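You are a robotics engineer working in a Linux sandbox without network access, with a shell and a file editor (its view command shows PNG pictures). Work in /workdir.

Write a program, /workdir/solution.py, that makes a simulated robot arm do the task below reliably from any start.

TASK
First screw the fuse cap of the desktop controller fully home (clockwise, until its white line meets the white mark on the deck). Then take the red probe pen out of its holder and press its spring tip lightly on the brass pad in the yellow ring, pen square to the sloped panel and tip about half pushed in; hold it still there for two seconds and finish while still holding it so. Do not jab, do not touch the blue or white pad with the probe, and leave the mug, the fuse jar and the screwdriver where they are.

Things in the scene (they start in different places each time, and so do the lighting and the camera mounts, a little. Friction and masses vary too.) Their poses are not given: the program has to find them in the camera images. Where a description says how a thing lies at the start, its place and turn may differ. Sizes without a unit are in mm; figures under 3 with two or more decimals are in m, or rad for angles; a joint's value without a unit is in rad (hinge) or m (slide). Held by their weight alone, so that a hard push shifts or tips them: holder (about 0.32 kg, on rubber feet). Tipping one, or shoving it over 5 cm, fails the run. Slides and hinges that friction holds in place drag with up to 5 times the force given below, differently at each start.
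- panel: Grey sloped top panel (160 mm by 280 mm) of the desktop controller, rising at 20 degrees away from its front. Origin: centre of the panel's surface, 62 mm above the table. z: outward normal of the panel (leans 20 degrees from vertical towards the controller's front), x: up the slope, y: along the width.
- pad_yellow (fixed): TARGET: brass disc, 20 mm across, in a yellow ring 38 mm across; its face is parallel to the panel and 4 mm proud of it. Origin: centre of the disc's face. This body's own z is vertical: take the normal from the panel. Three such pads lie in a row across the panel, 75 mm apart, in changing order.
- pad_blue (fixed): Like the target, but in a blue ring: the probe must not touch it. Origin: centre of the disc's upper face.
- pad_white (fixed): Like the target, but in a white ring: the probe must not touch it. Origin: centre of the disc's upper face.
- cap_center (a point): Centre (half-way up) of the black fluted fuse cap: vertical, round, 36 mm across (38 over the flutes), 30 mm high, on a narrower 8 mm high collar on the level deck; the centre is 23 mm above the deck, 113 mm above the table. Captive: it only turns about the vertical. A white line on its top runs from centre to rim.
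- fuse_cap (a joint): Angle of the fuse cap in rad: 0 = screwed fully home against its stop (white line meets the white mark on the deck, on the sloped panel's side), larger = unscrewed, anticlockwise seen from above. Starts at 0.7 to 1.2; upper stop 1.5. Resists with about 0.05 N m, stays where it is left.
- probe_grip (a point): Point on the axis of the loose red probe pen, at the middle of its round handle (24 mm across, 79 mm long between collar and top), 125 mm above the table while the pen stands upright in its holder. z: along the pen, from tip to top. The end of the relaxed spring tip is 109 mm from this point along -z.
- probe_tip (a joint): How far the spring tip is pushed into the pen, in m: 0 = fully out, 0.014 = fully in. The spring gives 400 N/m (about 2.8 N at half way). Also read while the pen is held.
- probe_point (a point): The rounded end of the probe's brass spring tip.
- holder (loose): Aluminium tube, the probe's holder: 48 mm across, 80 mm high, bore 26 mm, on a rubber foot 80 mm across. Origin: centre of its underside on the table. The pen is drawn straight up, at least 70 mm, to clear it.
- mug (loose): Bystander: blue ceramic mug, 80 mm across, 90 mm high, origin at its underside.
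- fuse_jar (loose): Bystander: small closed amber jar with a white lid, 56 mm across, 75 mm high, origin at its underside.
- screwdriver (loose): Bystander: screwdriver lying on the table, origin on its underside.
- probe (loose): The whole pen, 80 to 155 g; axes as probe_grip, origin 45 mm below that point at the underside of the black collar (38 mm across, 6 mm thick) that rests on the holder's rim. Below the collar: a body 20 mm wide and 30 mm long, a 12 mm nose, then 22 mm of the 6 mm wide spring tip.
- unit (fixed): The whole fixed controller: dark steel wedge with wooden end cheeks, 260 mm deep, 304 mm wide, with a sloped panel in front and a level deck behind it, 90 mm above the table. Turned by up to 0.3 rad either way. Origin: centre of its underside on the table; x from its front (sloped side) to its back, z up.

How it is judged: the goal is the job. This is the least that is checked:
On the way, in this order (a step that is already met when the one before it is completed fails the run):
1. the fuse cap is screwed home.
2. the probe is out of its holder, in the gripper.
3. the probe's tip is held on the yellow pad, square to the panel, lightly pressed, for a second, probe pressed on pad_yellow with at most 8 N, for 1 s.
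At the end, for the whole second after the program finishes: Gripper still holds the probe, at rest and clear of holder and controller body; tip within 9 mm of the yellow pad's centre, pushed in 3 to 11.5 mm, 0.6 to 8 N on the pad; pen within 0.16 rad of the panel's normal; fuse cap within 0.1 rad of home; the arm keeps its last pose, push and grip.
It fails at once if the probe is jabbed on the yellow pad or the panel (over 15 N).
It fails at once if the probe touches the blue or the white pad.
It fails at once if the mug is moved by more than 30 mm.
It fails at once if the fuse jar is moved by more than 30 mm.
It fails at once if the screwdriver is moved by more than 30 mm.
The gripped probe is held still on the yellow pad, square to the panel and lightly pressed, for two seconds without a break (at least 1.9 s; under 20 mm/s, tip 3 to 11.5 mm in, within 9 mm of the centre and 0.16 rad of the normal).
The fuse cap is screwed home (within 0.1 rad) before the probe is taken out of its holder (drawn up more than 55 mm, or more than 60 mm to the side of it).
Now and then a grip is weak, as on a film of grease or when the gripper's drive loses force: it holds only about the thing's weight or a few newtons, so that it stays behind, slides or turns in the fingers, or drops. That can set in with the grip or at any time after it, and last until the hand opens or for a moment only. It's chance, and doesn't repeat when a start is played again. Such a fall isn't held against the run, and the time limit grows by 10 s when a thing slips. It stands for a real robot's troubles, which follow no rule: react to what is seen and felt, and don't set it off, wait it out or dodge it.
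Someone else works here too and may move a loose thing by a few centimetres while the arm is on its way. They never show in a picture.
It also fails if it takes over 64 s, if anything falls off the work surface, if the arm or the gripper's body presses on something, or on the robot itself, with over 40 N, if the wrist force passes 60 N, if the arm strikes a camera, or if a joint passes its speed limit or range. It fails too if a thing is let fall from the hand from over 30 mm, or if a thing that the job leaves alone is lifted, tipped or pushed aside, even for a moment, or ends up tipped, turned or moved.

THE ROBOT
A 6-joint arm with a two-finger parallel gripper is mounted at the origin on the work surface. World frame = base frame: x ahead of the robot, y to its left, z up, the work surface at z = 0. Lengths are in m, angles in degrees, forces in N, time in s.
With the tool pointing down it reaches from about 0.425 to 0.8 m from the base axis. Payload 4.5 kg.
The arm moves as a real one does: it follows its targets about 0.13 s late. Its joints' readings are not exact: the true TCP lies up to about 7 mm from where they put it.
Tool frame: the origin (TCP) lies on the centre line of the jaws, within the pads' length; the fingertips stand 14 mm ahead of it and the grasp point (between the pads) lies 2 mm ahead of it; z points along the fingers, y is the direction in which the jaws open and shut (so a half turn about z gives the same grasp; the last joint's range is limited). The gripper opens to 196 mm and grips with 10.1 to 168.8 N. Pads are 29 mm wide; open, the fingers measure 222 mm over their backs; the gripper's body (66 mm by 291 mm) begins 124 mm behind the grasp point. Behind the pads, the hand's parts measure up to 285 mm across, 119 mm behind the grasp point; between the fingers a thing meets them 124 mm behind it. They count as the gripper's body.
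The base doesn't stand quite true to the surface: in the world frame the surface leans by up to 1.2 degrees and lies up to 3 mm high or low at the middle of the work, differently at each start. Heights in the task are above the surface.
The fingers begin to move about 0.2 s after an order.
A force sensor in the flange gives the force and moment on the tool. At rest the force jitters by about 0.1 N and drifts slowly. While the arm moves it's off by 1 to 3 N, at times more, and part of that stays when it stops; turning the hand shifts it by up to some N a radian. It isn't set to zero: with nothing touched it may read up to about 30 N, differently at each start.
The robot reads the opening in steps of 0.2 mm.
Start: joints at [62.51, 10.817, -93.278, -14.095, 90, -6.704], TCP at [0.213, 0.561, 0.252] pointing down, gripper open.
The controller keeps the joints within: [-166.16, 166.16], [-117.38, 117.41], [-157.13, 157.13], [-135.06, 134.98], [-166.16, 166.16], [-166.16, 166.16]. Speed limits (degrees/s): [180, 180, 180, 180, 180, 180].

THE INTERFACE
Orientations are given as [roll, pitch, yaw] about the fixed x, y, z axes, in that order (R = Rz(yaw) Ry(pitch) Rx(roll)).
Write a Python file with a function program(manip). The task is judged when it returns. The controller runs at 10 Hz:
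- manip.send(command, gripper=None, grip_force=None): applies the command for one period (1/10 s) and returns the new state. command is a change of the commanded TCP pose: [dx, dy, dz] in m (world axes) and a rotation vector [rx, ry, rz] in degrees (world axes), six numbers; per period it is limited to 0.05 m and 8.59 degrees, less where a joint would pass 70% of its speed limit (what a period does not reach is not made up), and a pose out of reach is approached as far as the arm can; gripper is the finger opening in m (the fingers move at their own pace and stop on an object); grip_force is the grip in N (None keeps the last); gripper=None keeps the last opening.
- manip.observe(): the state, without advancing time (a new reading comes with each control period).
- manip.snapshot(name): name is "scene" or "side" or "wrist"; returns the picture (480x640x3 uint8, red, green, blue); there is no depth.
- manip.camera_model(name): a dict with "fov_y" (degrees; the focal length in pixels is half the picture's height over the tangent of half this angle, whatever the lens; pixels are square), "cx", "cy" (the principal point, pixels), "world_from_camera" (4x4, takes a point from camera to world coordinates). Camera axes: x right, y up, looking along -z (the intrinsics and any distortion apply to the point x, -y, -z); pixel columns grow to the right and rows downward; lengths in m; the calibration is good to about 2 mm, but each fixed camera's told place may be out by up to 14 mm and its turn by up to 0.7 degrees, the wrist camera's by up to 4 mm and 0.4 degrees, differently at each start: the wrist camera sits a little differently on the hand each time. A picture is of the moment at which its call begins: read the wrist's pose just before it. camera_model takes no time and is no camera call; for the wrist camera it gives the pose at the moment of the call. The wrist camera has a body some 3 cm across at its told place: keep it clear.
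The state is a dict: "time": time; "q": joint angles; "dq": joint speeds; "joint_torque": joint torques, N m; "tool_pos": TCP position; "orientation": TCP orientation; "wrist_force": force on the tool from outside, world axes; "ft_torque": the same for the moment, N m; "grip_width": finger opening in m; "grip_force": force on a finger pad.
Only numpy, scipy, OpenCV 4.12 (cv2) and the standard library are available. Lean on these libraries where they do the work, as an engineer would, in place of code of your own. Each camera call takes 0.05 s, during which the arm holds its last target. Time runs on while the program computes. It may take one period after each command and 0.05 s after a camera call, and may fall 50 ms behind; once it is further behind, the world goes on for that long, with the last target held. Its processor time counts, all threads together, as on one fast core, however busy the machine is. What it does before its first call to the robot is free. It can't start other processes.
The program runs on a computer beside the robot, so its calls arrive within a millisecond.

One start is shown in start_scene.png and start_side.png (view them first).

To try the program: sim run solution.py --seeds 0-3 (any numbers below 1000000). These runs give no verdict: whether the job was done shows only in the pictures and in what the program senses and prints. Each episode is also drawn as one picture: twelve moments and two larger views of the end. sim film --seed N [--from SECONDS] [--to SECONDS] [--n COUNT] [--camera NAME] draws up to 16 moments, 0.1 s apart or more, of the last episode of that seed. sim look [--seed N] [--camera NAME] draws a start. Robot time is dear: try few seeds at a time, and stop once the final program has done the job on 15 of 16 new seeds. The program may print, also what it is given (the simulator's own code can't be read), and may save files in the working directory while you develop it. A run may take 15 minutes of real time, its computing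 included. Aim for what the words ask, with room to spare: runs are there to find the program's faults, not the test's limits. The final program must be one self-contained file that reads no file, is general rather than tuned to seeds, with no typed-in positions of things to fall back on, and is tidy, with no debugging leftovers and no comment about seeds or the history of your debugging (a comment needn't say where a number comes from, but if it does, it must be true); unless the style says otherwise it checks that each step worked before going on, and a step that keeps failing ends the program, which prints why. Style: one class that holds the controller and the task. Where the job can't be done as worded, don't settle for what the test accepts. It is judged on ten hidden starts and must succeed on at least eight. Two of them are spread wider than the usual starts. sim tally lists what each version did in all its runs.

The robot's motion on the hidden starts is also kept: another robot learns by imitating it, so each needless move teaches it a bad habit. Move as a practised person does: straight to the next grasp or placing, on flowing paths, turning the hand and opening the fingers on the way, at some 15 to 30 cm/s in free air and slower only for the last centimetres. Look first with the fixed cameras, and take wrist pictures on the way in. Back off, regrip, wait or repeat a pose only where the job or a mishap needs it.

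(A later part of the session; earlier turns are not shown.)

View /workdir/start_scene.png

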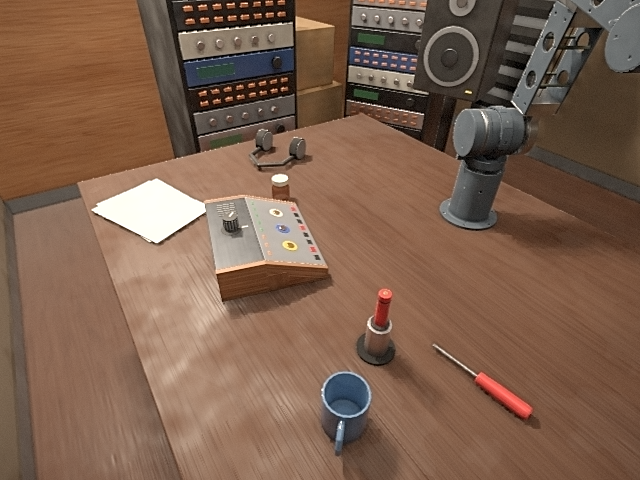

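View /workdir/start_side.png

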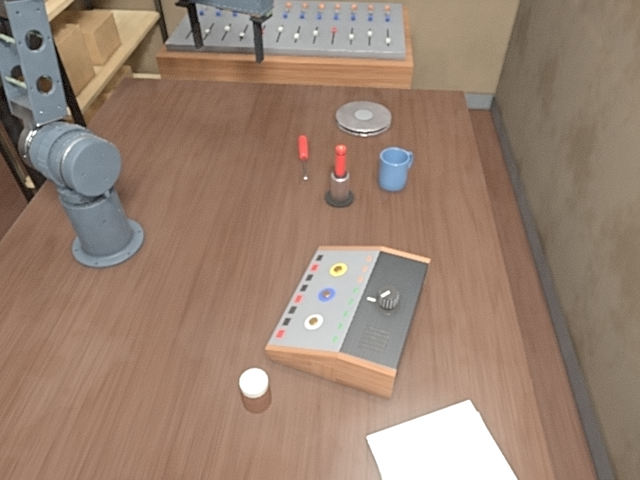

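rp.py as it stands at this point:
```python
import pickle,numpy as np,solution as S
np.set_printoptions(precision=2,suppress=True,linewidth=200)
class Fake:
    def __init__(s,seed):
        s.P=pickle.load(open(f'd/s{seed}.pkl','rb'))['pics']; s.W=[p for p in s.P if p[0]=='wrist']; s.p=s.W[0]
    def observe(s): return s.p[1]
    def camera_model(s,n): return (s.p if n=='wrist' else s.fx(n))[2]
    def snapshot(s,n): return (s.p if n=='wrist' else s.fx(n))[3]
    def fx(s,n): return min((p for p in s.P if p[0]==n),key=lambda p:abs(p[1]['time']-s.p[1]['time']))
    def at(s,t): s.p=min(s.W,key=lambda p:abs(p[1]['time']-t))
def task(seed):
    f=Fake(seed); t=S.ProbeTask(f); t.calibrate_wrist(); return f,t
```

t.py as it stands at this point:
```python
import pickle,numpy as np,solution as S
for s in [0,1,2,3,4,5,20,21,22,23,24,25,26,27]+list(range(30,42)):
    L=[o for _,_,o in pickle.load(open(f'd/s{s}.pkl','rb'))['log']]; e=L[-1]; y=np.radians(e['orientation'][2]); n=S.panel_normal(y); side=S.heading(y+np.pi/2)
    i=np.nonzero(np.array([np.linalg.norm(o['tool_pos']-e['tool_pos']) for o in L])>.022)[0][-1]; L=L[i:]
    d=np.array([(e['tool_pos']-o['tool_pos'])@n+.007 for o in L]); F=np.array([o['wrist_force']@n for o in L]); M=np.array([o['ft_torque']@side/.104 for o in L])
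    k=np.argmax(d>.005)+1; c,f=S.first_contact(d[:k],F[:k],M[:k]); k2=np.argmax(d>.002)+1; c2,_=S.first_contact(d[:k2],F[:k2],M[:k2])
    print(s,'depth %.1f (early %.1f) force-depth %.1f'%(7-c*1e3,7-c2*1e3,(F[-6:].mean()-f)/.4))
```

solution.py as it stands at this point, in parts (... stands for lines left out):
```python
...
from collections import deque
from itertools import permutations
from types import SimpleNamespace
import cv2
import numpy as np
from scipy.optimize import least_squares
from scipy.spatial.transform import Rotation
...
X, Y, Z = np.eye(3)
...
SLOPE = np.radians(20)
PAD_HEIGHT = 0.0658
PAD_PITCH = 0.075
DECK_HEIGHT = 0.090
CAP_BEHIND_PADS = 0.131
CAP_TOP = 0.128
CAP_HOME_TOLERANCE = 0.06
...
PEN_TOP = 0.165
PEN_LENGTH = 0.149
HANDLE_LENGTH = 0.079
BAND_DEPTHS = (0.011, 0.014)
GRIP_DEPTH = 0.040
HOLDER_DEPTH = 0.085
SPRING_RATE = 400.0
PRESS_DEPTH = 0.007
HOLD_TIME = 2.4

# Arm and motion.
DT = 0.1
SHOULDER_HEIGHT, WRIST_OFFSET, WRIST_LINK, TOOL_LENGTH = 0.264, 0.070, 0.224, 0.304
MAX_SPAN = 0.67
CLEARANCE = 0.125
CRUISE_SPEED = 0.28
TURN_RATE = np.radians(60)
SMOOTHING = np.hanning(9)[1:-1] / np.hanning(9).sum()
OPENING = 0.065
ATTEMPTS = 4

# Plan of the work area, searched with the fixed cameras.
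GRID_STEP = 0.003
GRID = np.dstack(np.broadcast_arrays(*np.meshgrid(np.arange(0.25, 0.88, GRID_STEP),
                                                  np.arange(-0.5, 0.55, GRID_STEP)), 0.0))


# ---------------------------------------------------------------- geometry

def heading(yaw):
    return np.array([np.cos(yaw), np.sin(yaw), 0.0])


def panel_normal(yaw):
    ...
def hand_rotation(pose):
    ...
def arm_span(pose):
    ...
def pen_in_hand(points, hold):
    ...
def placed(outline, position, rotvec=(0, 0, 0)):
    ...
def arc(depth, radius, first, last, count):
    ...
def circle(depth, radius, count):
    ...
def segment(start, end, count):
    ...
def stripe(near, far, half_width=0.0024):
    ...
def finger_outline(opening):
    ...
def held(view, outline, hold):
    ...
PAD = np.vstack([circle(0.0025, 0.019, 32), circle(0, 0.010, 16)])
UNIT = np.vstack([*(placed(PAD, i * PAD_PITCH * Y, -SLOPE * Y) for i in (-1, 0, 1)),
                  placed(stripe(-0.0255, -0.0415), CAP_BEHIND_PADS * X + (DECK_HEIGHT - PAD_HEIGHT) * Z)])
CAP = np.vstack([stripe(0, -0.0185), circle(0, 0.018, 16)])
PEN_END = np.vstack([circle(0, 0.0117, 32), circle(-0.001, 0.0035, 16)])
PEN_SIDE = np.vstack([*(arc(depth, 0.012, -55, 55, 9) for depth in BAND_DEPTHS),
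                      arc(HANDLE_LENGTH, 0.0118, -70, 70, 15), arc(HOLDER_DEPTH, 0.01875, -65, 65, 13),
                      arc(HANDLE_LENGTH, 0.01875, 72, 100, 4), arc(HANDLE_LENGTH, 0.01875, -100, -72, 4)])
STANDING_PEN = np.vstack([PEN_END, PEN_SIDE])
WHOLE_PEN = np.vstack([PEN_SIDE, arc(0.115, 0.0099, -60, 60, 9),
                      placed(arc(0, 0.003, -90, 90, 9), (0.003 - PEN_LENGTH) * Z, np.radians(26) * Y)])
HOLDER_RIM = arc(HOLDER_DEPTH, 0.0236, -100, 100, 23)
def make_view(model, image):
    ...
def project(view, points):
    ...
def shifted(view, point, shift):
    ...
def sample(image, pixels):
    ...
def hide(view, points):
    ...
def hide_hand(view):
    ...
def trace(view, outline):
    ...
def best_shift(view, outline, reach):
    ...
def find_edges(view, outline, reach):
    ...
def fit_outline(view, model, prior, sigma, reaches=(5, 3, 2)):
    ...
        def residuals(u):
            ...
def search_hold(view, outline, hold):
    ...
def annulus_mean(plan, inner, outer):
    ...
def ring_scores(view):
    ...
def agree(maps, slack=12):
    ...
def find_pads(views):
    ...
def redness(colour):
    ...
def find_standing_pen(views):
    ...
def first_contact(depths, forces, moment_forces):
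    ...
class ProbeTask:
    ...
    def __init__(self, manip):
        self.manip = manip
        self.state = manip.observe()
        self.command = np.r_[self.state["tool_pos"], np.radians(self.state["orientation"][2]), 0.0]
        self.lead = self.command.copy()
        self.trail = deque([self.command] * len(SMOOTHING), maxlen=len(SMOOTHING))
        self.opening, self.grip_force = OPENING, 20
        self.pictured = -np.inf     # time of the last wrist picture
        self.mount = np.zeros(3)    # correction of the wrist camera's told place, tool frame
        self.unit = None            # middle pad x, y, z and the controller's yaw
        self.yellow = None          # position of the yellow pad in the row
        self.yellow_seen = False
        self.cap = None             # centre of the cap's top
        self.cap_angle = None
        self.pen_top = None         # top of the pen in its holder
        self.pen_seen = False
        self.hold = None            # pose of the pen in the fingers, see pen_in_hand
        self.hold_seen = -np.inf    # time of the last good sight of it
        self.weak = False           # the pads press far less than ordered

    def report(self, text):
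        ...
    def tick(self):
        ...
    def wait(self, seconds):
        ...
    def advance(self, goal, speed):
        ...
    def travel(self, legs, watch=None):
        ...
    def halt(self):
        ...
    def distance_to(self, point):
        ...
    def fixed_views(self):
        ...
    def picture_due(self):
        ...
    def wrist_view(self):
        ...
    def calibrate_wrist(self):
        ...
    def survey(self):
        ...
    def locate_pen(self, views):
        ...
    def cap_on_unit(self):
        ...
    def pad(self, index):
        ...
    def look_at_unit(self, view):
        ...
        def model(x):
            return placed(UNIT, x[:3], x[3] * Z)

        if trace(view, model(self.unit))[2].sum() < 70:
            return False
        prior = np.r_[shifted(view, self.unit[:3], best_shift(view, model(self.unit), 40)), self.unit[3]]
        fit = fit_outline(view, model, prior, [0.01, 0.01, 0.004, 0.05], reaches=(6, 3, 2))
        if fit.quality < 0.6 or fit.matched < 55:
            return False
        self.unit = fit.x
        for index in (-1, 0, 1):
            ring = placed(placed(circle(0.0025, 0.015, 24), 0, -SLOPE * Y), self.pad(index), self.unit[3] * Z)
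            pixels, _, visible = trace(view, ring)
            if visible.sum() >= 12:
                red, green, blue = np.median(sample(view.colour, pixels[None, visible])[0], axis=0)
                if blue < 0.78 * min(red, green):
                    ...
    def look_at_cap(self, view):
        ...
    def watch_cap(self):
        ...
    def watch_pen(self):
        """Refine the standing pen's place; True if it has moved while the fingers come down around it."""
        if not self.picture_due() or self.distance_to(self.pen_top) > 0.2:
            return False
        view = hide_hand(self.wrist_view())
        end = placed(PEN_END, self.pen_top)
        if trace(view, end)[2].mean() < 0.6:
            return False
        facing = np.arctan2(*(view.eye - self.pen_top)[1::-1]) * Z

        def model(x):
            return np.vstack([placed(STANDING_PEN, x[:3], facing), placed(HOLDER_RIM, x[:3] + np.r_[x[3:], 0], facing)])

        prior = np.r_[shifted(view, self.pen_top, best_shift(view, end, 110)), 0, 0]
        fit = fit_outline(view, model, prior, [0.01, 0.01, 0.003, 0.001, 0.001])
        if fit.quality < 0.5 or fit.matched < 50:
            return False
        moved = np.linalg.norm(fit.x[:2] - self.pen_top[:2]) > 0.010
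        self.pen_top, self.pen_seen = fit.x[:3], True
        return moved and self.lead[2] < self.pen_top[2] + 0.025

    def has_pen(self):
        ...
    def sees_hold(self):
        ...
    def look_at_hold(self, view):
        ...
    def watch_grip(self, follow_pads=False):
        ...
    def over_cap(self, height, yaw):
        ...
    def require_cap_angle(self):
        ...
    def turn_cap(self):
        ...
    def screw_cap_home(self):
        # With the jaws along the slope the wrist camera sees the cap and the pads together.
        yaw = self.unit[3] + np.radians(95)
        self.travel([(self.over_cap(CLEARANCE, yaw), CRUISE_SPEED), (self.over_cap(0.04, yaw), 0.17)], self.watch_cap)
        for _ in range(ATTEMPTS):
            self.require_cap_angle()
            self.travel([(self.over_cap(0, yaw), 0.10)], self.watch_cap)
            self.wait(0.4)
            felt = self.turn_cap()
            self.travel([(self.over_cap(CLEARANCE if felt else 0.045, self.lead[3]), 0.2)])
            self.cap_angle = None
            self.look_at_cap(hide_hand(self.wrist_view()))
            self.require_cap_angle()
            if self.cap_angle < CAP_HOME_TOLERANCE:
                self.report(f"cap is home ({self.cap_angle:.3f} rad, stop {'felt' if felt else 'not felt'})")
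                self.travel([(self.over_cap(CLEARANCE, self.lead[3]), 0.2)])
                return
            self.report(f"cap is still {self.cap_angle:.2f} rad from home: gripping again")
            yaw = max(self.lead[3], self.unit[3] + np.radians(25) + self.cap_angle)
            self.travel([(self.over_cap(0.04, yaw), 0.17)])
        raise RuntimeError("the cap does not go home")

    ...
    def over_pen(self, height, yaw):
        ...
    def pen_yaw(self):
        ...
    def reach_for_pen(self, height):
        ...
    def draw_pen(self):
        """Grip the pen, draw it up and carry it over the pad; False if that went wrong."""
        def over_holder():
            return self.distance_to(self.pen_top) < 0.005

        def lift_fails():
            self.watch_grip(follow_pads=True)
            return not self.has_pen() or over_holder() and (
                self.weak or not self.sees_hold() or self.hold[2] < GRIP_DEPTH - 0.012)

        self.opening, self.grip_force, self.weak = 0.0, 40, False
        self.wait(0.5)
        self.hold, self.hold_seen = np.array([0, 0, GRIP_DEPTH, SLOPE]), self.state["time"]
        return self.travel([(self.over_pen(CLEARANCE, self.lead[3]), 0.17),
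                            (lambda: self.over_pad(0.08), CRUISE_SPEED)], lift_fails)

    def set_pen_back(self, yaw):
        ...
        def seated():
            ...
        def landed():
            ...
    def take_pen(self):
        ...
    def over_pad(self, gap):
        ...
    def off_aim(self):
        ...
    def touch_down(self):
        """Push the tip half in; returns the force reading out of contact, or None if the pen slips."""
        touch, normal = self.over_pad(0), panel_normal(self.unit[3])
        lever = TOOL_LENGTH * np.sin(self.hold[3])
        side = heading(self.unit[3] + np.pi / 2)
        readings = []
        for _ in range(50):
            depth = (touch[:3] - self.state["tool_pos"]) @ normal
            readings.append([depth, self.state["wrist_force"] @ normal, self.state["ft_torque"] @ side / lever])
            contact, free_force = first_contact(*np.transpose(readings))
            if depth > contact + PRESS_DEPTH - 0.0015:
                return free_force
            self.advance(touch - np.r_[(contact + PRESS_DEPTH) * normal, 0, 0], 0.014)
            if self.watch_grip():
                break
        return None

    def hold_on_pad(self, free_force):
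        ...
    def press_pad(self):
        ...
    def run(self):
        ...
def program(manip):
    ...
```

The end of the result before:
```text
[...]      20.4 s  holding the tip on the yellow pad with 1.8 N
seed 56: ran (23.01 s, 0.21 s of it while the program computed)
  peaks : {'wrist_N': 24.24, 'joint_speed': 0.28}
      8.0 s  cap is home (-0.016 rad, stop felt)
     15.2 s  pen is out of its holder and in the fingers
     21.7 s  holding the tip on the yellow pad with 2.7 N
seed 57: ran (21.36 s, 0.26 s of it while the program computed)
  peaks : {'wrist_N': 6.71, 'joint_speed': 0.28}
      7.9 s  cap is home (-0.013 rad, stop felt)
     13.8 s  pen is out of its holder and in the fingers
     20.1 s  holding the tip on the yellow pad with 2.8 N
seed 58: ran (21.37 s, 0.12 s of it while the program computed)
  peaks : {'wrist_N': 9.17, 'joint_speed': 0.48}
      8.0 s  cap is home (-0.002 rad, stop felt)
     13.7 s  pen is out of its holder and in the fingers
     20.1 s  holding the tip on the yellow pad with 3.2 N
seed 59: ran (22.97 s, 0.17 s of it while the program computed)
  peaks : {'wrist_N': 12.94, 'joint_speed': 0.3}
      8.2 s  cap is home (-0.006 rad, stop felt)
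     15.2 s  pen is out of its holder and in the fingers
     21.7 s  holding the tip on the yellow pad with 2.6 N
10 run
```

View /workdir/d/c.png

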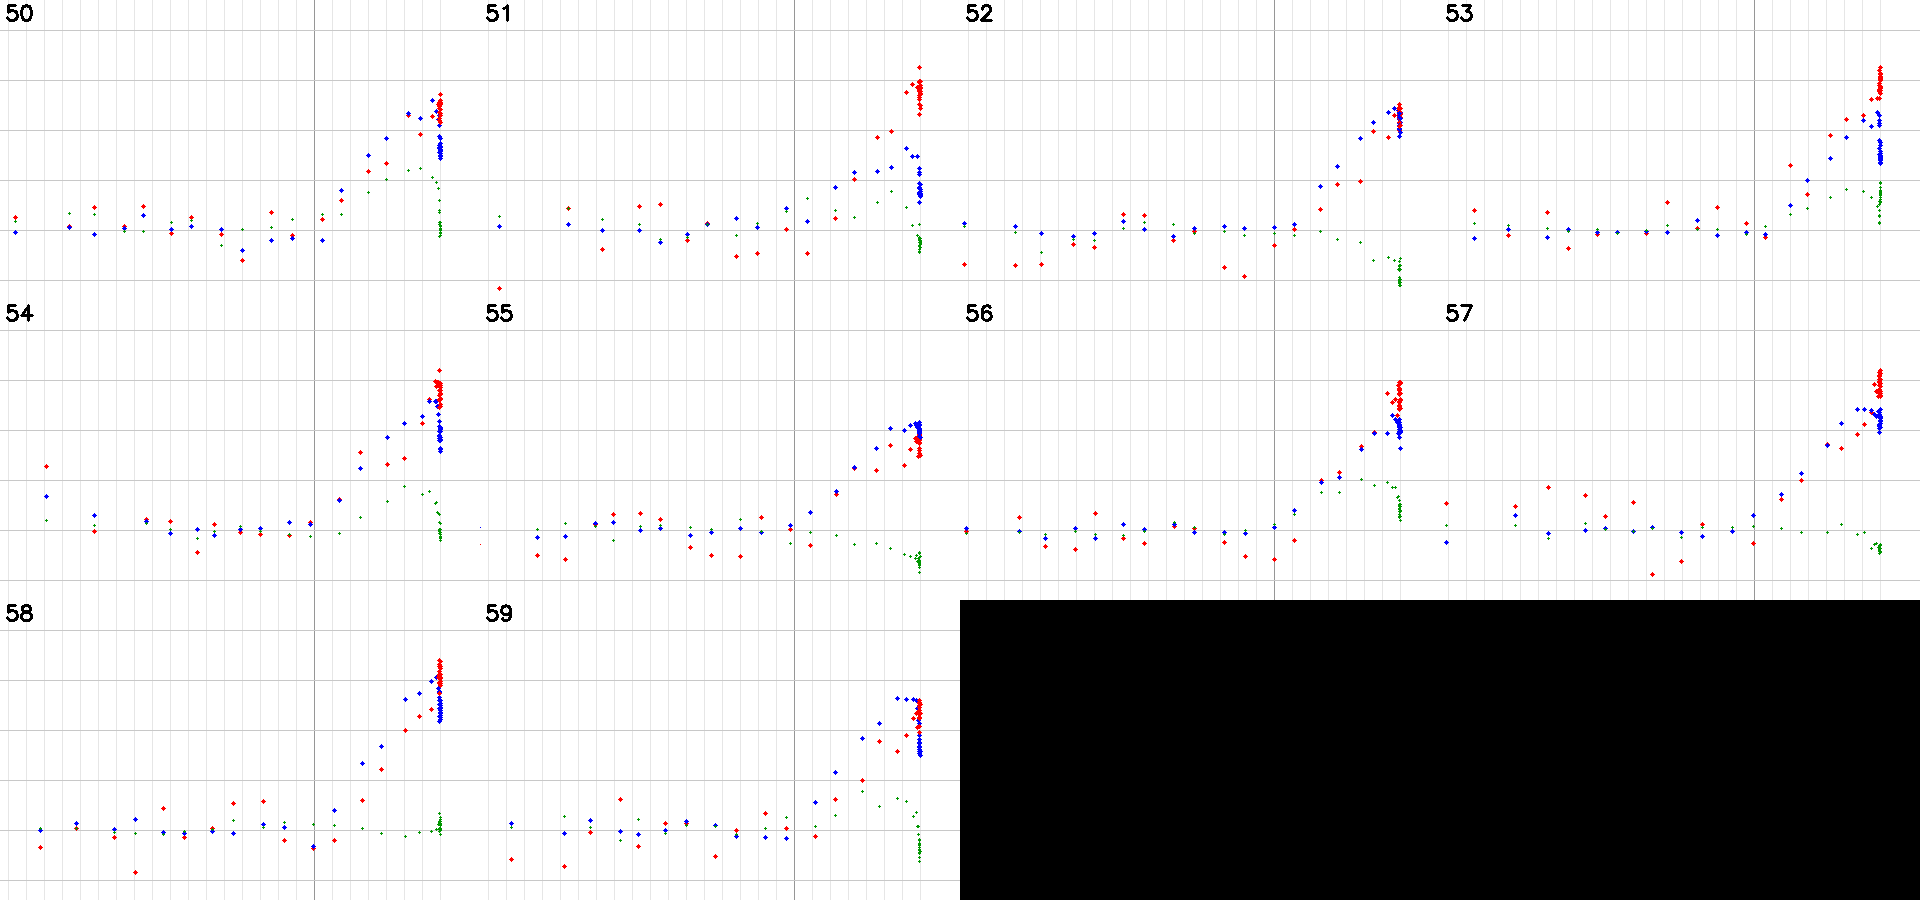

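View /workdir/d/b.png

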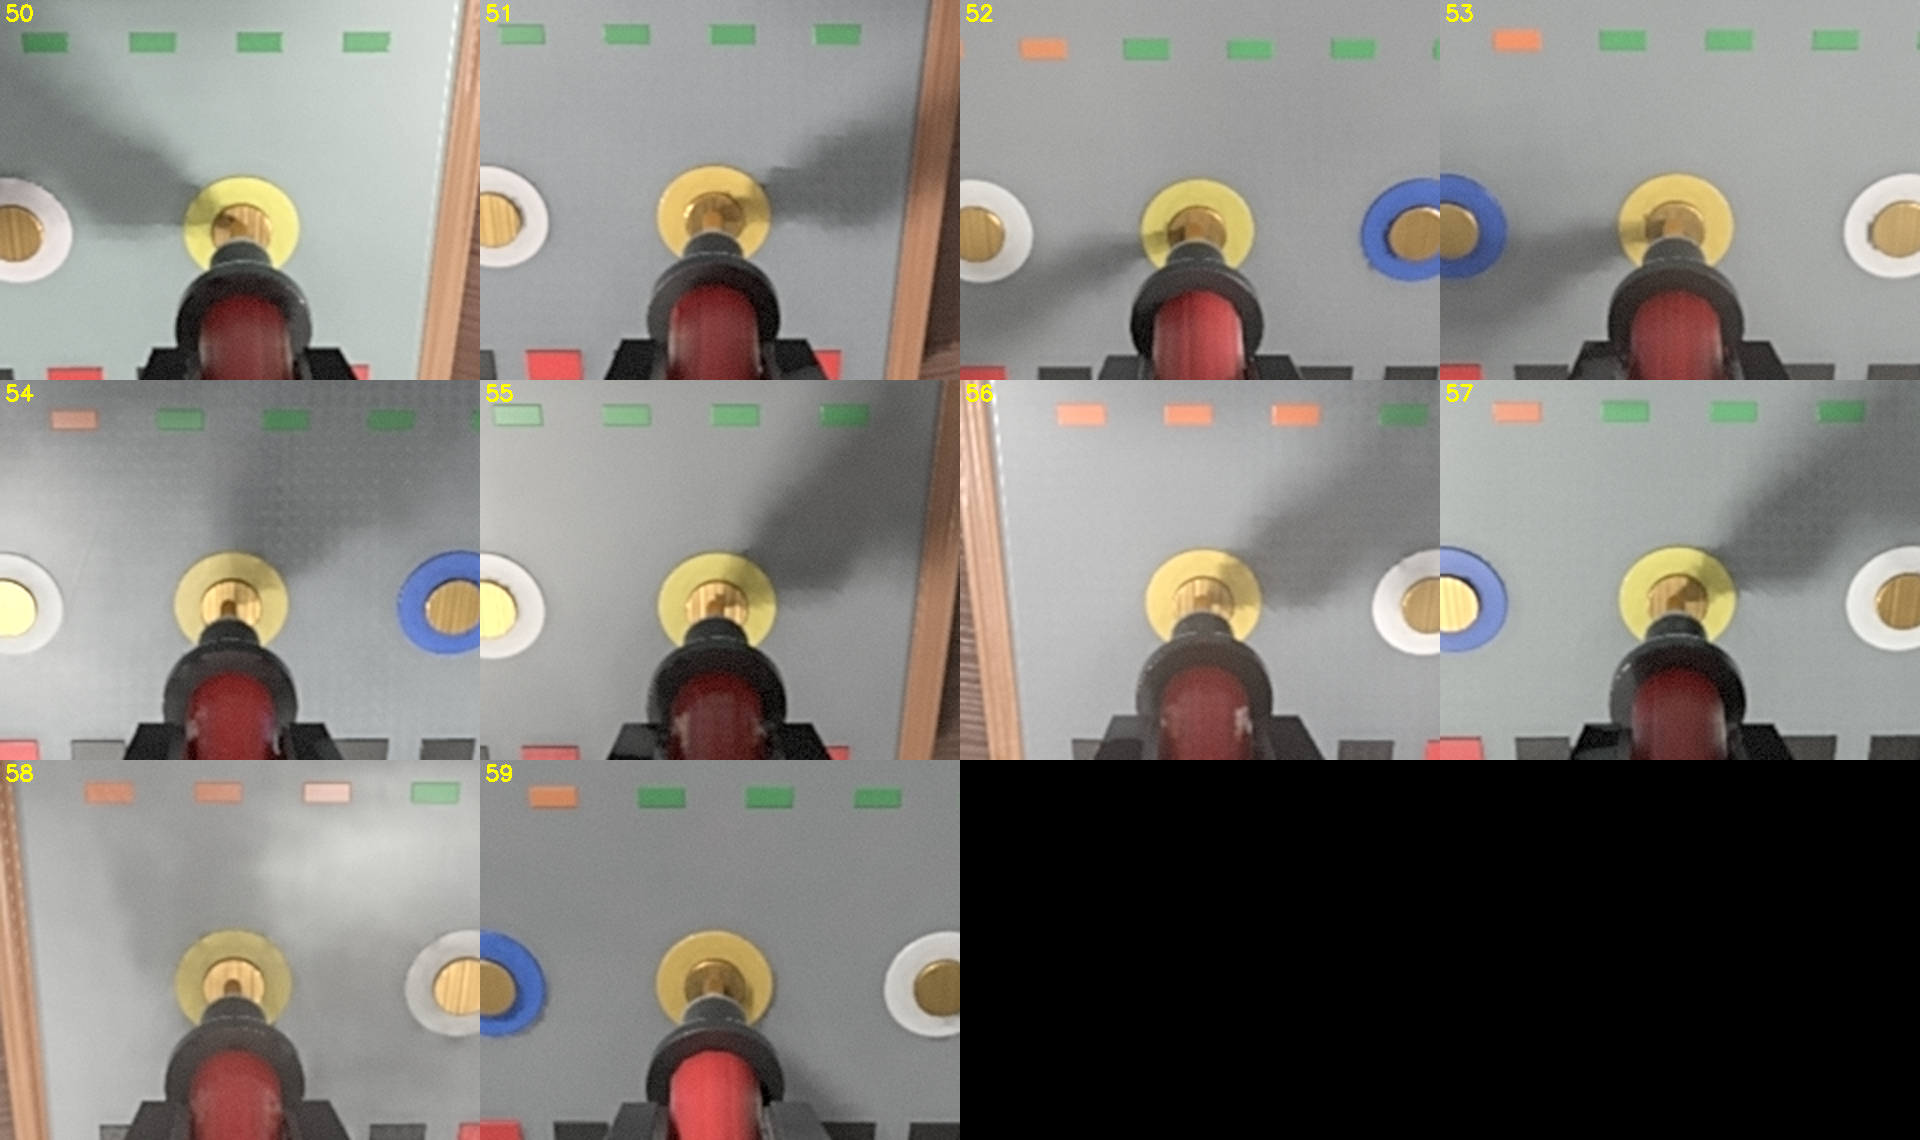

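```bash
cd /workdir; cat > marg.py <<'E'
import sys,glob,re
from rp import *; import solution as S,inspect
np.set_printoptions(precision=2,suppress=True,linewidth=220)
orig=S.fit_outline; rec={}
def fo(*a,**k):
    r=orig(*a,**k); fr=inspect.stack()[1:3]; n=fr[0].function if fr[0].function[0]!='<' else fr[1].function
    rec.setdefault(n,[]).append(r.quality); return r
S.fit_outline=fo
for seed in sys.argv[1:]:
    rec.clear(); f,t=task(seed); v=t.fixed_views(); ps=S.find_pads(v)[0]; pn=S.find_standing_pen(v)[0]; t.survey(); u0=t.unit.copy(); p0=t.pen_top.copy(); y0=t.yellow; t.report=lambda x:None; jumps=[0]; yel=[]
    for p in f.W[1:]:
        f.p=p; t.state=p[1]; t.pictured=-9
        if p[1]['grip_width']<.03:
            if t.hold is None: t.hold=np.array([0,0,.04,S.SLOPE]); nu=len(rec['look_at_unit'])
            t.watch_grip(True)
        elif abs(p[1]['orientation'][1])<1.5: t.watch_cap()
        else:
            t.hold=None; a,sn=t.pen_top.copy(),t.pen_seen; t.watch_pen()
            if sn: jumps.append(np.linalg.norm(a-t.pen_top)*1e3)
    v=t.wrist_view()
    for i in(-1,0,1):
        ring=S.placed(S.placed(S.arc(.0025,.015,-70,70,12),0,-S.SLOPE*S.Y),t.pad(i),t.unit[3]*S.Z); r,g,b=np.median(S.sample(v.colour,S.trace(v,ring)[0][None])[0],0); yel.append(b/min(r,g))
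    q=lambda n:'%.2f-%.2f(%d)'%(min(rec[n]),max(rec[n]),len(rec[n]))
    h=np.array(rec['look_at_hold']).reshape(-1,2).max(1)
    print(seed,'fix %.0f %.2f'%(ps,pn),'cal %.2f'%max(rec['calibrate_wrist']),'unit',q('look_at_unit'),'cap',q('look_at_cap'),'pen',q('watch_pen'),'hold %.2f'%h.min(),'du %.0f dp %.0f jump %.0f'%(np.linalg.norm((u0-t.unit)[:2])*1e3,np.linalg.norm((p0-t.pen_top)[:2])*1e3,max(jumps)),y0==t.yellow,np.sort(yel)[:2],'r %.2f %.2f'%(np.hypot(*t.pad(t.yellow)[:2]),np.hypot(*t.pen_top[:2])))
E
python3 marg.py 0 1 2 3 4 5 $(seq 20 27) $(seq 30 41) $(seq 50 59) 2>&1
cat > sp.py <<'E'
import pickle,sys,numpy as np,cv2
ims=[]
for s in sys.argv[1:]:
    L=pickle.load(open(f'd/s{s}.pkl','rb'))['log']; t=np.array([o['time'] for *_,o in L]); P=np.array([o['tool_pos'] for *_,o in L]); yw=np.array([o['orientation'][2] for *_,o in L]); w=np.array([o['grip_width'] for *_,o in L])
    v=np.r_[0,np.linalg.norm(np.diff(P,axis=0),axis=1)/np.diff(t)]; im=np.full((320,1700,3),255,np.uint8)
    for k in range(26): cv2.line(im,(k*68,0),(k*68,320),(225,225,225))
    for k in range(4): cv2.line(im,(0,310-k*100),(1700,310-k*100),(200,200,200))
    for y,c in((v*1000,(0,0,255)),(P[:,2]*1000,(255,0,0)),(yw*2+60,(0,150,0)),(w*1000,(0,0,0))): cv2.polylines(im,[np.c_[t*68,310-y].astype(np.int32)],False,c)
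    ims.append(im)
cv2.imwrite('d/a.png',np.vstack(ims))
E
python3 sp.py 50 51 58
```

View /workdir/d/a.png

```text
0 fix 30 1.51 cal 0.69 unit 0.79-0.97(17) cap 0.72-0.82(4) pen 0.65-0.78(6) hold 0.60 du 16 dp 11 jump 3 True [0.6  0.97] r 0.49 0.56
1 fix 27 1.63 cal 0.87 unit 0.79-0.92(16) cap 0.78-0.85(5) pen 0.62-0.76(6) hold 0.61 du 12 dp 16 jump 3 True [0.61 0.95] r 0.52 0.56
2 fix 31 1.54 cal 0.76 unit 0.79-0.91(17) cap 0.75-0.85(5) pen 0.58-0.78(6) hold 0.62 du 13 dp 13 jump 2 True [0.57 0.97] r 0.47 0.58
3 fix 33 1.60 cal 0.96 unit 0.81-0.92(17) cap 0.65-0.82(6) pen 0.66-0.76(6) hold 0.60 du 11 dp 11 jump 1 True [0.56 0.95] r 0.52 0.65
4 fix 32 1.44 cal 0.76 unit 0.68-0.91(17) cap 0.72-0.85(4) pen 0.73-0.86(3) hold 0.64 du 14 dp 9 jump 1 True [0.67 0.98] r 0.52 0.52
5 fix 37 1.52 cal 0.75 unit 0.67-0.89(15) cap 0.78-0.85(4) pen 0.61-0.71(4) hold 0.69 du 8 dp 3 jump 1 True [0.6  0.97] r 0.59 0.50
20 fix 33 1.57 cal 0.96 unit 0.85-0.97(25) cap 0.68-0.82(6) pen 0.68-0.86(8) hold 0.67 du 15 dp 16 jump 2 True [0.62 0.98] r 0.47 0.59
21 fix 37 1.58 cal 0.85 unit 0.78-0.95(30) cap 0.70-0.82(6) pen 0.59-0.77(9) hold 0.58 du 16 dp 19 jump 3 True [0.56 0.96] r 0.50 0.72
22 fix 32 1.48 cal 0.85 unit 0.90-0.95(24) cap 0.70-0.88(5) pen 0.81-0.91(8) hold 0.68 du 11 dp 9 jump 3 True [0.55 0.98] r 0.54 0.67
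23 fix 41 1.59 cal 0.75 unit 0.89-0.96(29) cap 0.70-0.85(8) pen 0.73-0.89(8) hold 0.67 du 15 dp 12 jump 1 True [0.55 0.95] r 0.57 0.69
24 fix 36 1.60 cal 0.79 unit 0.74-0.90(24) cap 0.75-0.93(6) pen 0.54-0.70(7) hold 0.58 du 14 dp 9 jump 3 True [0.57 0.98] r 0.51 0.62
25 fix 32 1.64 cal 0.82 unit 0.76-0.92(30) cap 0.72-0.85(4) pen 0.66-0.82(7) hold 0.61 du 8 dp 8 jump 3 True [0.57 0.95] r 0.48 0.55
26 fix 36 1.61 cal 0.81 unit 0.45-0.94(25) cap 0.40-0.85(5) pen 0.33-0.89(10) hold 0.67 du 3 dp 9 jump 2 True [0.61 0.97] r 0.61 0.65
27 fix 35 1.69 cal 0.85 unit 0.76-0.94(26) cap 0.68-0.85(6) pen 0.62-0.71(8) hold 0.56 du 2 dp 7 jump 3 True [0.54 0.97] r 0.50 0.59
30 fix 34 1.70 cal 0.93 unit 0.45-0.94(24) cap 0.57-0.80(5) pen 0.35-0.82(7) hold 0.61 du 4 dp 7 jump 2 True [0.57 0.97] r 0.49 0.64
31 fix 33 1.56 cal 0.68 unit 0.88-1.00(26) cap 0.68-0.90(5) pen 0.60-0.73(7) hold 0.64 du 19 dp 16 jump 5 True [0.62 0.99] r 0.52 0.68
32 fix 32 1.18 cal 0.71 unit 0.44-0.93(24) cap 0.30-0.85(5) pen 0.43-0.87(9) hold 0.61 du 7 dp 8 jump 2 True [0.55 0.98] r 0.50 0.57
33 fix 33 1.23 cal 0.75 unit 0.66-0.94(28) cap 0.78-0.90(5) pen 0.54-0.80(7) hold 0.62 du 11 dp 10 jump 6 True [0.59 0.97] r 0.55 0.67
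34 fix 35 1.65 cal 0.87 unit 0.80-0.95(24) cap 0.72-0.85(5) pen 0.70-0.87(8) hold 0.56 du 7 dp 10 jump 3 True [0.57 0.98] r 0.44 0.55
35 fix 34 1.59 cal 0.78 unit 0.80-0.93(24) cap 0.78-0.90(5) pen 0.62-0.78(8) hold 0.71 du 21 dp 4 jump 2 True [0.69 0.99] r 0.60 0.51
36 fix 36 1.68 cal 0.88 unit 0.86-0.95(25) cap 0.78-0.85(4) pen 0.71-0.91(7) hold 0.57 du 14 dp 9 jump 3 True [0.54 0.97] r 0.46 0.63
37 fix 30 1.46 cal 0.85 unit 0.84-0.95(24) cap 0.75-0.90(6) pen 0.76-0.82(7) hold 0.68 du 5 dp 11 jump 4 True [0.56 0.97] r 0.47 0.42
38 fix 33 1.67 cal 0.76 unit 0.85-0.94(26) cap 0.70-0.93(6) pen 0.70-0.82(7) hold 0.61 du 5 dp 5 jump 3 True [0.58 0.94] r 0.53 0.61
39 fix 34 1.57 cal 0.93 unit 0.66-0.91(23) cap 0.72-0.85(6) pen 0.60-0.76(8) hold 0.56 du 13 dp 13 jump 1 True [0.58 0.98] r 0.58 0.57
40 fix 35 1.55 cal 0.88 unit 0.53-0.92(23) cap 0.62-0.78(4) pen 0.47-0.74(8) hold 0.60 du 10 dp 14 jump 7 True [0.57 0.98] r 0.48 0.53
41 fix 34 1.67 cal 0.85 unit 0.82-0.97(27) cap 0.65-0.88(6) pen 0.65-0.78(8) hold 0.64 du 12 dp 10 jump 3 True [0.54 0.96] r 0.55 0.62
50 fix 31 1.55 cal 0.68 unit 0.60-0.93(34) cap 0.58-0.82(6) pen 0.39-0.65(8) hold 0.61 du 15 dp 7 jump 2 True [0.59 0.98] r 0.58 0.63
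51 fix 28 1.64 cal 0.96 unit 0.83-0.94(31) cap 0.78-0.90(5) pen 0.70-0.83(8) hold 0.64 du 14 dp 12 jump 2 True [0.57 0.98] r 0.43 0.61
52 fix 36 1.62 cal 0.85 unit 0.77-0.92(31) cap 0.68-0.85(5) pen 0.70-0.87(8) hold 0.58 du 10 dp 13 jump 4 True [0.57 0.97] r 0.50 0.58
53 fix 36 1.63 cal 0.85 unit 0.88-0.92(31) cap 0.68-0.82(4) pen 0.67-0.83(8) hold 0.64 du 8 dp 12 jump 3 True [0.58 0.98] r 0.59 0.50
54 fix 33 1.60 cal 0.79 unit 0.64-0.90(32) cap 0.72-0.90(6) pen 0.66-0.75(8) hold 0.72 du 11 dp 2 jump 3 True [0.66 0.98] r 0.46 0.55
55 fix 27 1.46 cal 0.94 unit 0.73-0.96(34) cap 0.78-0.85(5) pen 0.70-0.86(8) hold 0.62 du 4 dp 7 jump 3 True [0.59 0.97] r 0.44 0.54
56 fix 28 1.65 cal 0.85 unit 0.87-0.93(31) cap 0.72-0.88(5) pen 0.67-0.81(8) hold 0.56 du 8 dp 19 jump 4 True [0.63 0.98] r 0.51 0.54
57 fix 26 1.60 cal 0.90 unit 0.77-0.97(30) cap 0.72-0.85(5) pen 0.71-0.85(7) hold 0.64 du 16 dp 6 jump 1 True [0.58 0.98] r 0.55 0.48
58 fix 33 1.60 cal 0.85 unit 0.80-0.97(30) cap 0.77-0.90(6) pen 0.58-0.74(8) hold 0.61 du 11 dp 11 jump 3 True [0.67 0.97] r 0.45 0.64
59 fix 36 1.67 cal 0.97 unit 0.69-0.93(31) cap 0.72-0.82(5) pen 0.64-0.94(8) hold 0.62 du 7 dp 5 jump 2 True [0.56 0.97] r 0.53 0.59
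```

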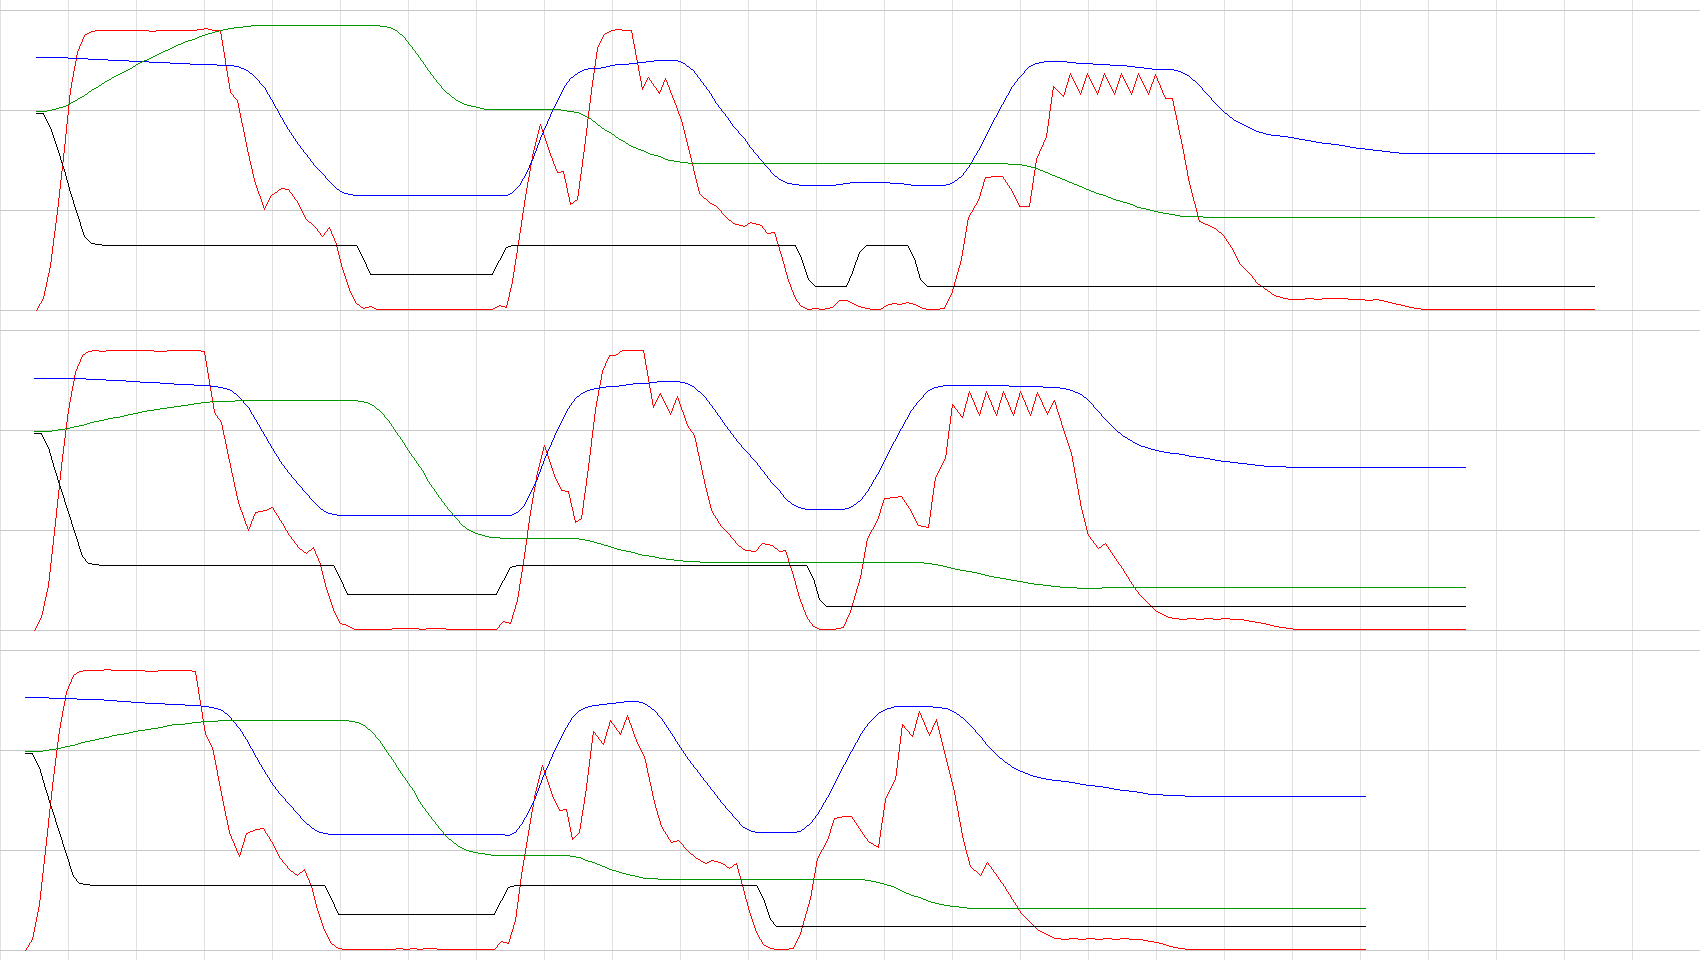

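```bash
cd /workdir; cat > t.py <<'E'
import pickle,cv2,numpy as np
ims=[]
for s,ts in((26,(3.4,3.6,9.4,9.6)),(32,(3.4,3.65,8.75,9.0)),(30,(3.5,3.8,9.3,9.6)),(50,(3.4,3.6,9.6,9.9))):
    W=[p for p in pickle.load(open(f'd/s{s}.pkl','rb'))['pics'] if p[0]=='wrist']
    for t in ts[1:]:
        p=min(W,key=lambda p:abs(p[1]['time']-t)); im=np.ascontiguousarray(p[3][:340,:,::-1]); cv2.putText(im,f"{s} {p[1]['time']:.2f}",(5,20),0,.6,(0,255,255),1); ims.append(im)
cv2.imwrite('d/a.png',np.vstack([np.hstack(ims[i:i+3]) for i in range(0,12,3)]))
E
python3 t.py
```

View /workdir/d/a.png

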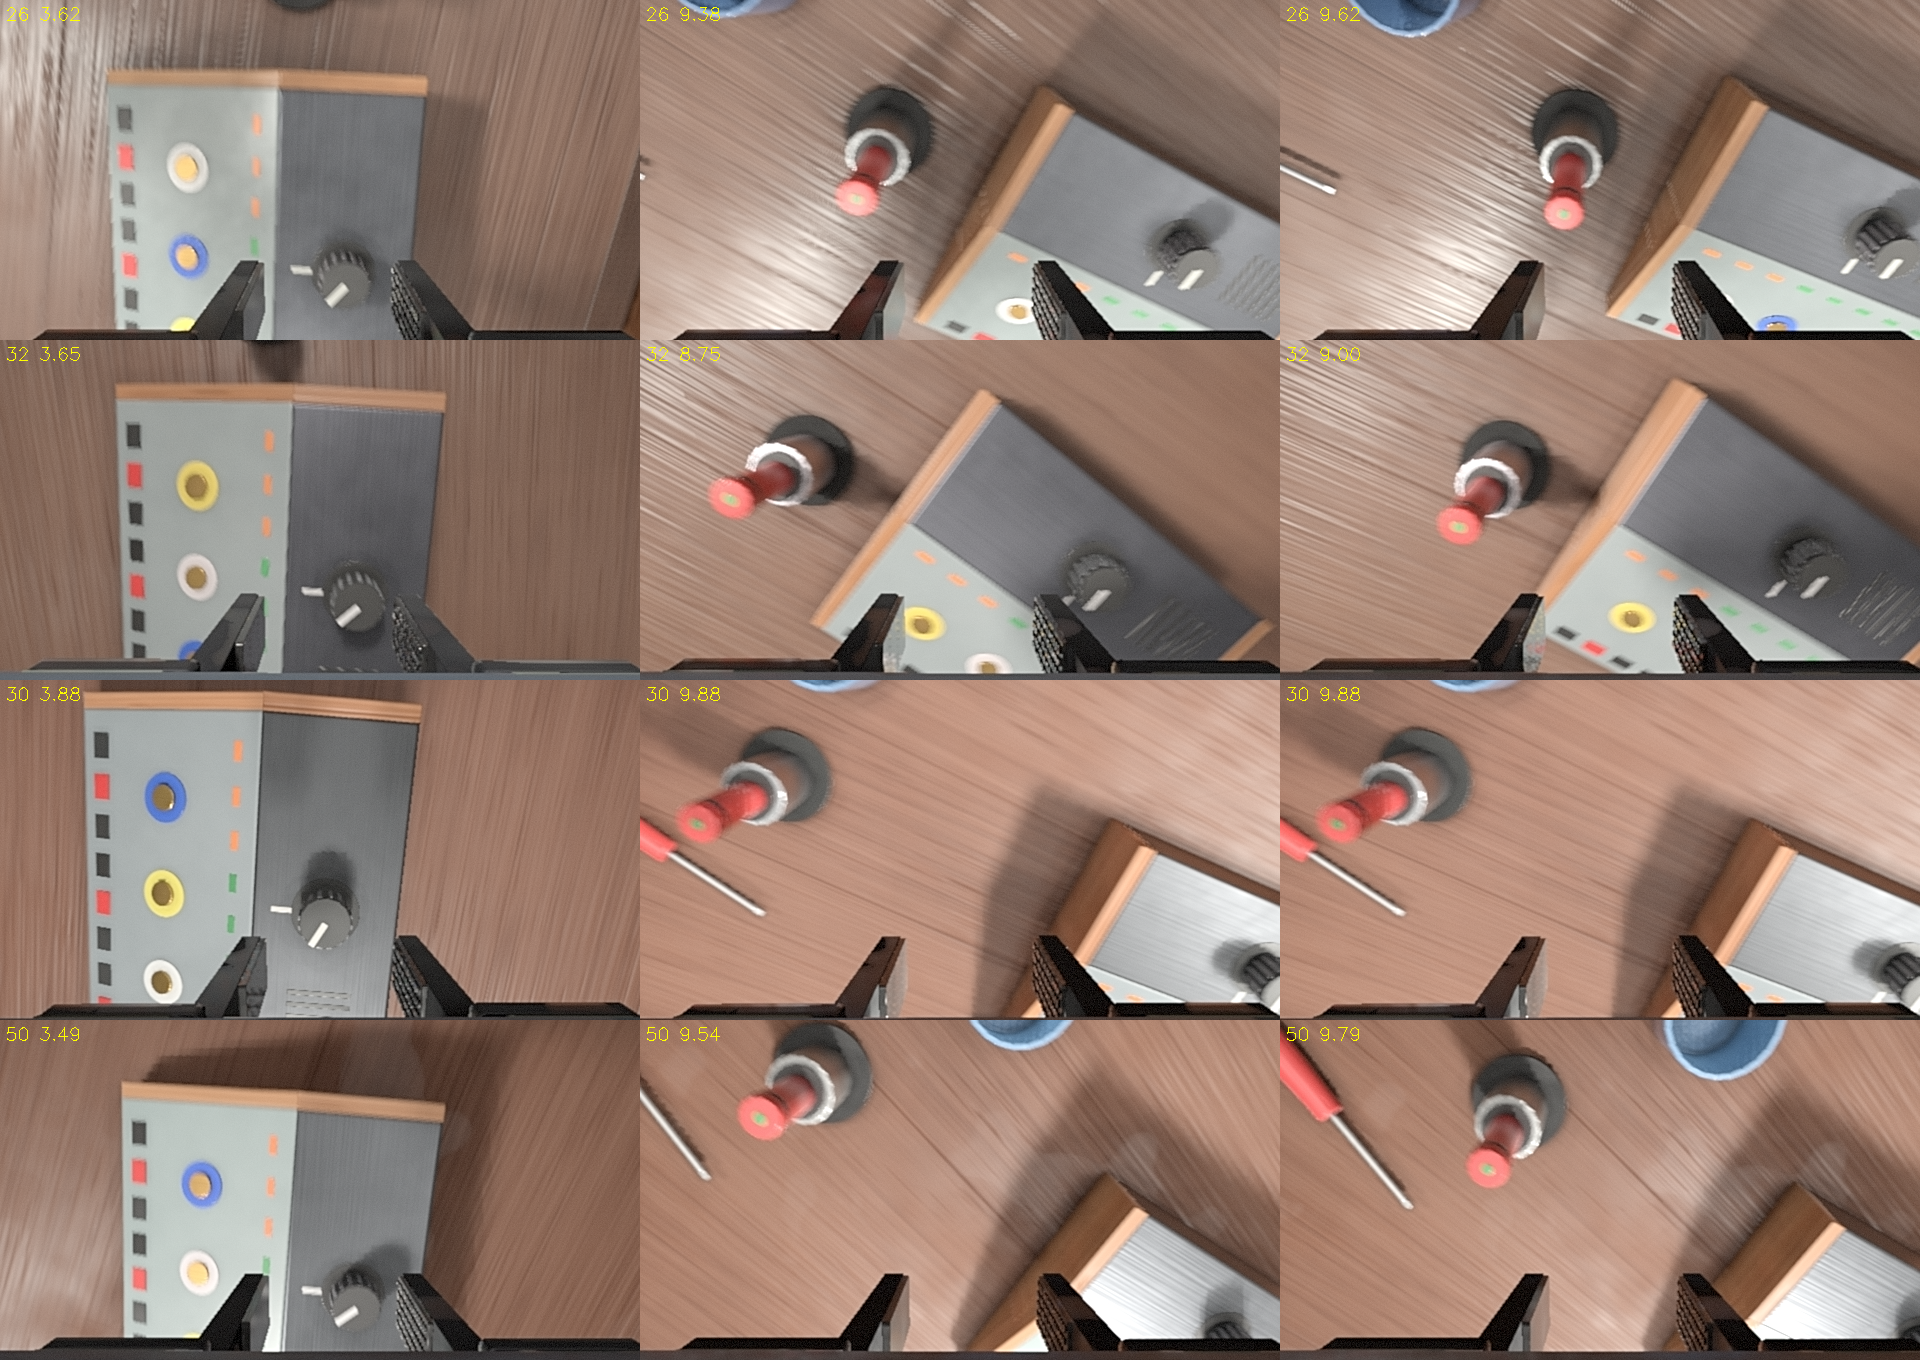

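```bash
cd /workdir; python3 - <<'E'
s=open('solution.py').read()
def rep(a,b):
    global s
    assert s.count(a)==1,(a,s.count(a))
    s=s.replace(a,b)
rep('''        if fit.quality < 0.5 or fit.matched < 50:
            return False
        moved = np.linalg.norm(fit.x[:2] - self.pen_top[:2]) > 0.010
        self.pen_top, self.pen_seen = fit.x[:3], True
        return moved and''','''        self.pen_seen = fit.quality > 0.45 and fit.matched > 45
        moved = fit.quality < 0.35 or np.linalg.norm(fit.x[:2] - self.pen_top[:2]) > 0.010
        if self.pen_seen:
            self.pen_top = fit.x[:3]
        return moved and''')
rep("        self.pen_seen = False\n","        self.pen_seen = False       # the latest wrist picture showed it\n")
rep("self.over_pad(0.08)","self.over_pad(0.095)")
rep("(contact + PRESS_DEPTH) * normal","(contact + PRESS_DEPTH + FOLLOWING_ERROR) * normal")
rep("MAX_SPAN = 0.67\n","MAX_SPAN = 0.67\nFOLLOWING_ERROR = 0.0006    # at rest the arm stays about this far above its command\n")
rep("if self.cap_angle < CAP_HOME_TOLERANCE:","if self.cap_angle < (CAP_HOME_TOLERANCE if felt else CAP_HOME_TOLERANCE / 2):")
rep("blue < 0.78 *","blue < 0.82 *")
rep("# ---------------------------------------------------------------- geometry","# ---------------------------------------------------------------- geometry")
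open('solution.py','w').write(s)
E
cat > inj.sh <<'E'
#!/bin/bash
# inj.sh name seed
cat solution.py inj_$1.txt wrap.txt > dev_$1.py; sim run dev_$1.py --seeds $2 | grep -v "printed\|^1 run" | sed 's/(forces.*limit)//'
E
chmod +x inj.sh
cat > inj_a.txt <<'E'

# cap grip fails the first time; holder appears 35 mm off until the hand is nearly down
_wv=ProbeTask.wrist_view; _tc=ProbeTask.turn_cap; _tk=ProbeTask.tick; _S={'n':0,'off':True}
def tc(self):
    _S['n']+=1; _S['slip']=_S['n']==1; r=_tc(self); _S['slip']=False; return r
def tk(self):
    if _S.get('slip') and self.opening<.03: self.opening=.042
    _tk(self)
def wv(self):
    v=_wv(self)
    if self.command[4]>.05 and self.state['tool_pos'][2]<.215: _S['off']=False
    if _S['off'] and self.command[4]>.05: v.eye+=[.01,.034,0]; v.tcp=v.tcp+[.01,.034,0]
    return v
ProbeTask.turn_cap=tc; ProbeTask.tick=tk; ProbeTask.wrist_view=wv
E
cat > inj_b.txt <<'E'

# pen estimate 45 mm off before the approach; pen released high over the holder once
_tp=ProbeTask.take_pen; _tk=ProbeTask.tick; _S={'n':0}
def tp(self): self.pen_top+=[.045,0,0]; _tp(self)
def tk(self):
    keep=self.opening
    if self.hold is not None and self.has_pen() and self.state['tool_pos'][2]>.15 and _S['n']<2: _S['n']+=1; self.opening=.027
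    _tk(self); self.opening=keep
ProbeTask.take_pen=tp; ProbeTask.tick=tk
E
cat > inj_c.txt <<'E'

# grip loosens briefly while pressing
_h=ProbeTask.hold_on_pad; _tk=ProbeTask.tick; _S={'n':-1}
def h(self,f):
    if _S['n']<0: _S['n']=0
    return _h(self,f)
def tk(self):
    keep=self.opening
    if _S['n']>=0: _S['n']+=1
    if _S['n']==12: self.opening=.0243
    _tk(self); self.opening=keep
ProbeTask.hold_on_pad=h; ProbeTask.tick=tk
E
./inj.sh a 60 > d/ia & ./inj.sh b 61 > d/ib & ./inj.sh c 62 > d/ic; wait; cat d/ia d/ib d/ic; sim tally | tail -5
```

```text
seed 60: ran (30.8 s, 0.1 s of it while the program computed)
  peaks : {'wrist_N': 5.46, 'joint_speed': 0.33}
      9.3 s  cap is still 0.91 rad from home: gripping again
     14.2 s  cap is home (-0.065 rad, stop felt)
     17.1 s  the holder has moved: lining up again
     23.2 s  pen is out of its holder and in the fingers
     29.5 s  holding the tip on the yellow pad with 3.4 N
    REC d/r_3ae97eff.pkl
seed 60 drawn, picture: /workdir/pics/film_53_60.png
seed 61: ran (27.39 s, 0.09 s of it while the program computed)
  peaks : {'wrist_N': 9.87, 'joint_speed': 0.28}
      7.9 s  cap is home (0.010 rad, stop felt)
     13.4 s  grip has weakened to 0 N
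     13.4 s  pen is not firmly held: setting it back and gripping again
     19.8 s  pen is out of its holder and in the fingers
     26.1 s  holding the tip on the yellow pad with 2.5 N
    REC d/r_a348bc43.pkl
seed 61 drawn, picture: /workdir/pics/film_54_61.png
seed 62: ran (26.04 s, 0.09 s of it while the program computed)
  peaks : {'wrist_N': 9.53, 'joint_speed': 0.44}
      7.6 s  cap is home (-0.019 rad, stop felt)
     14.3 s  pen is out of its holder and in the fingers
     19.7 s  pen slid -13 mm and turned 0.01 rad in the fingers
     19.9 s  pressing with 1.6 N: correcting
     21.4 s  pressing with 0.9 N: correcting
     24.7 s  holding the tip on the yellow pad with 2.1 N
    REC d/r_5ee605e0.pkl
seed 62 drawn, picture: /workdir/pics/film_52_62.png
version 7, dev.py: 10 runs, on seeds 50-59; peak wrist force 24 N, highest fall 0 mm, largest shift of a thing to be left alone 0 mm
version 8, dev_c.py: 1 runs, on seeds 62; peak wrist force 10 N, highest fall 0 mm, largest shift of a thing to be left alone 0 mm
version 9, dev_b.py: 1 runs, on seeds 61; peak wrist force 10 N, highest fall 50 mm, largest shift of a thing to be left alone 0 mm
version 10, dev_a.py: 1 runs, on seeds 60; peak wrist force 6 N, highest fall 0 mm, largest shift of a thing to be left alone 0 mm
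The program as it stands hasn't run.
```

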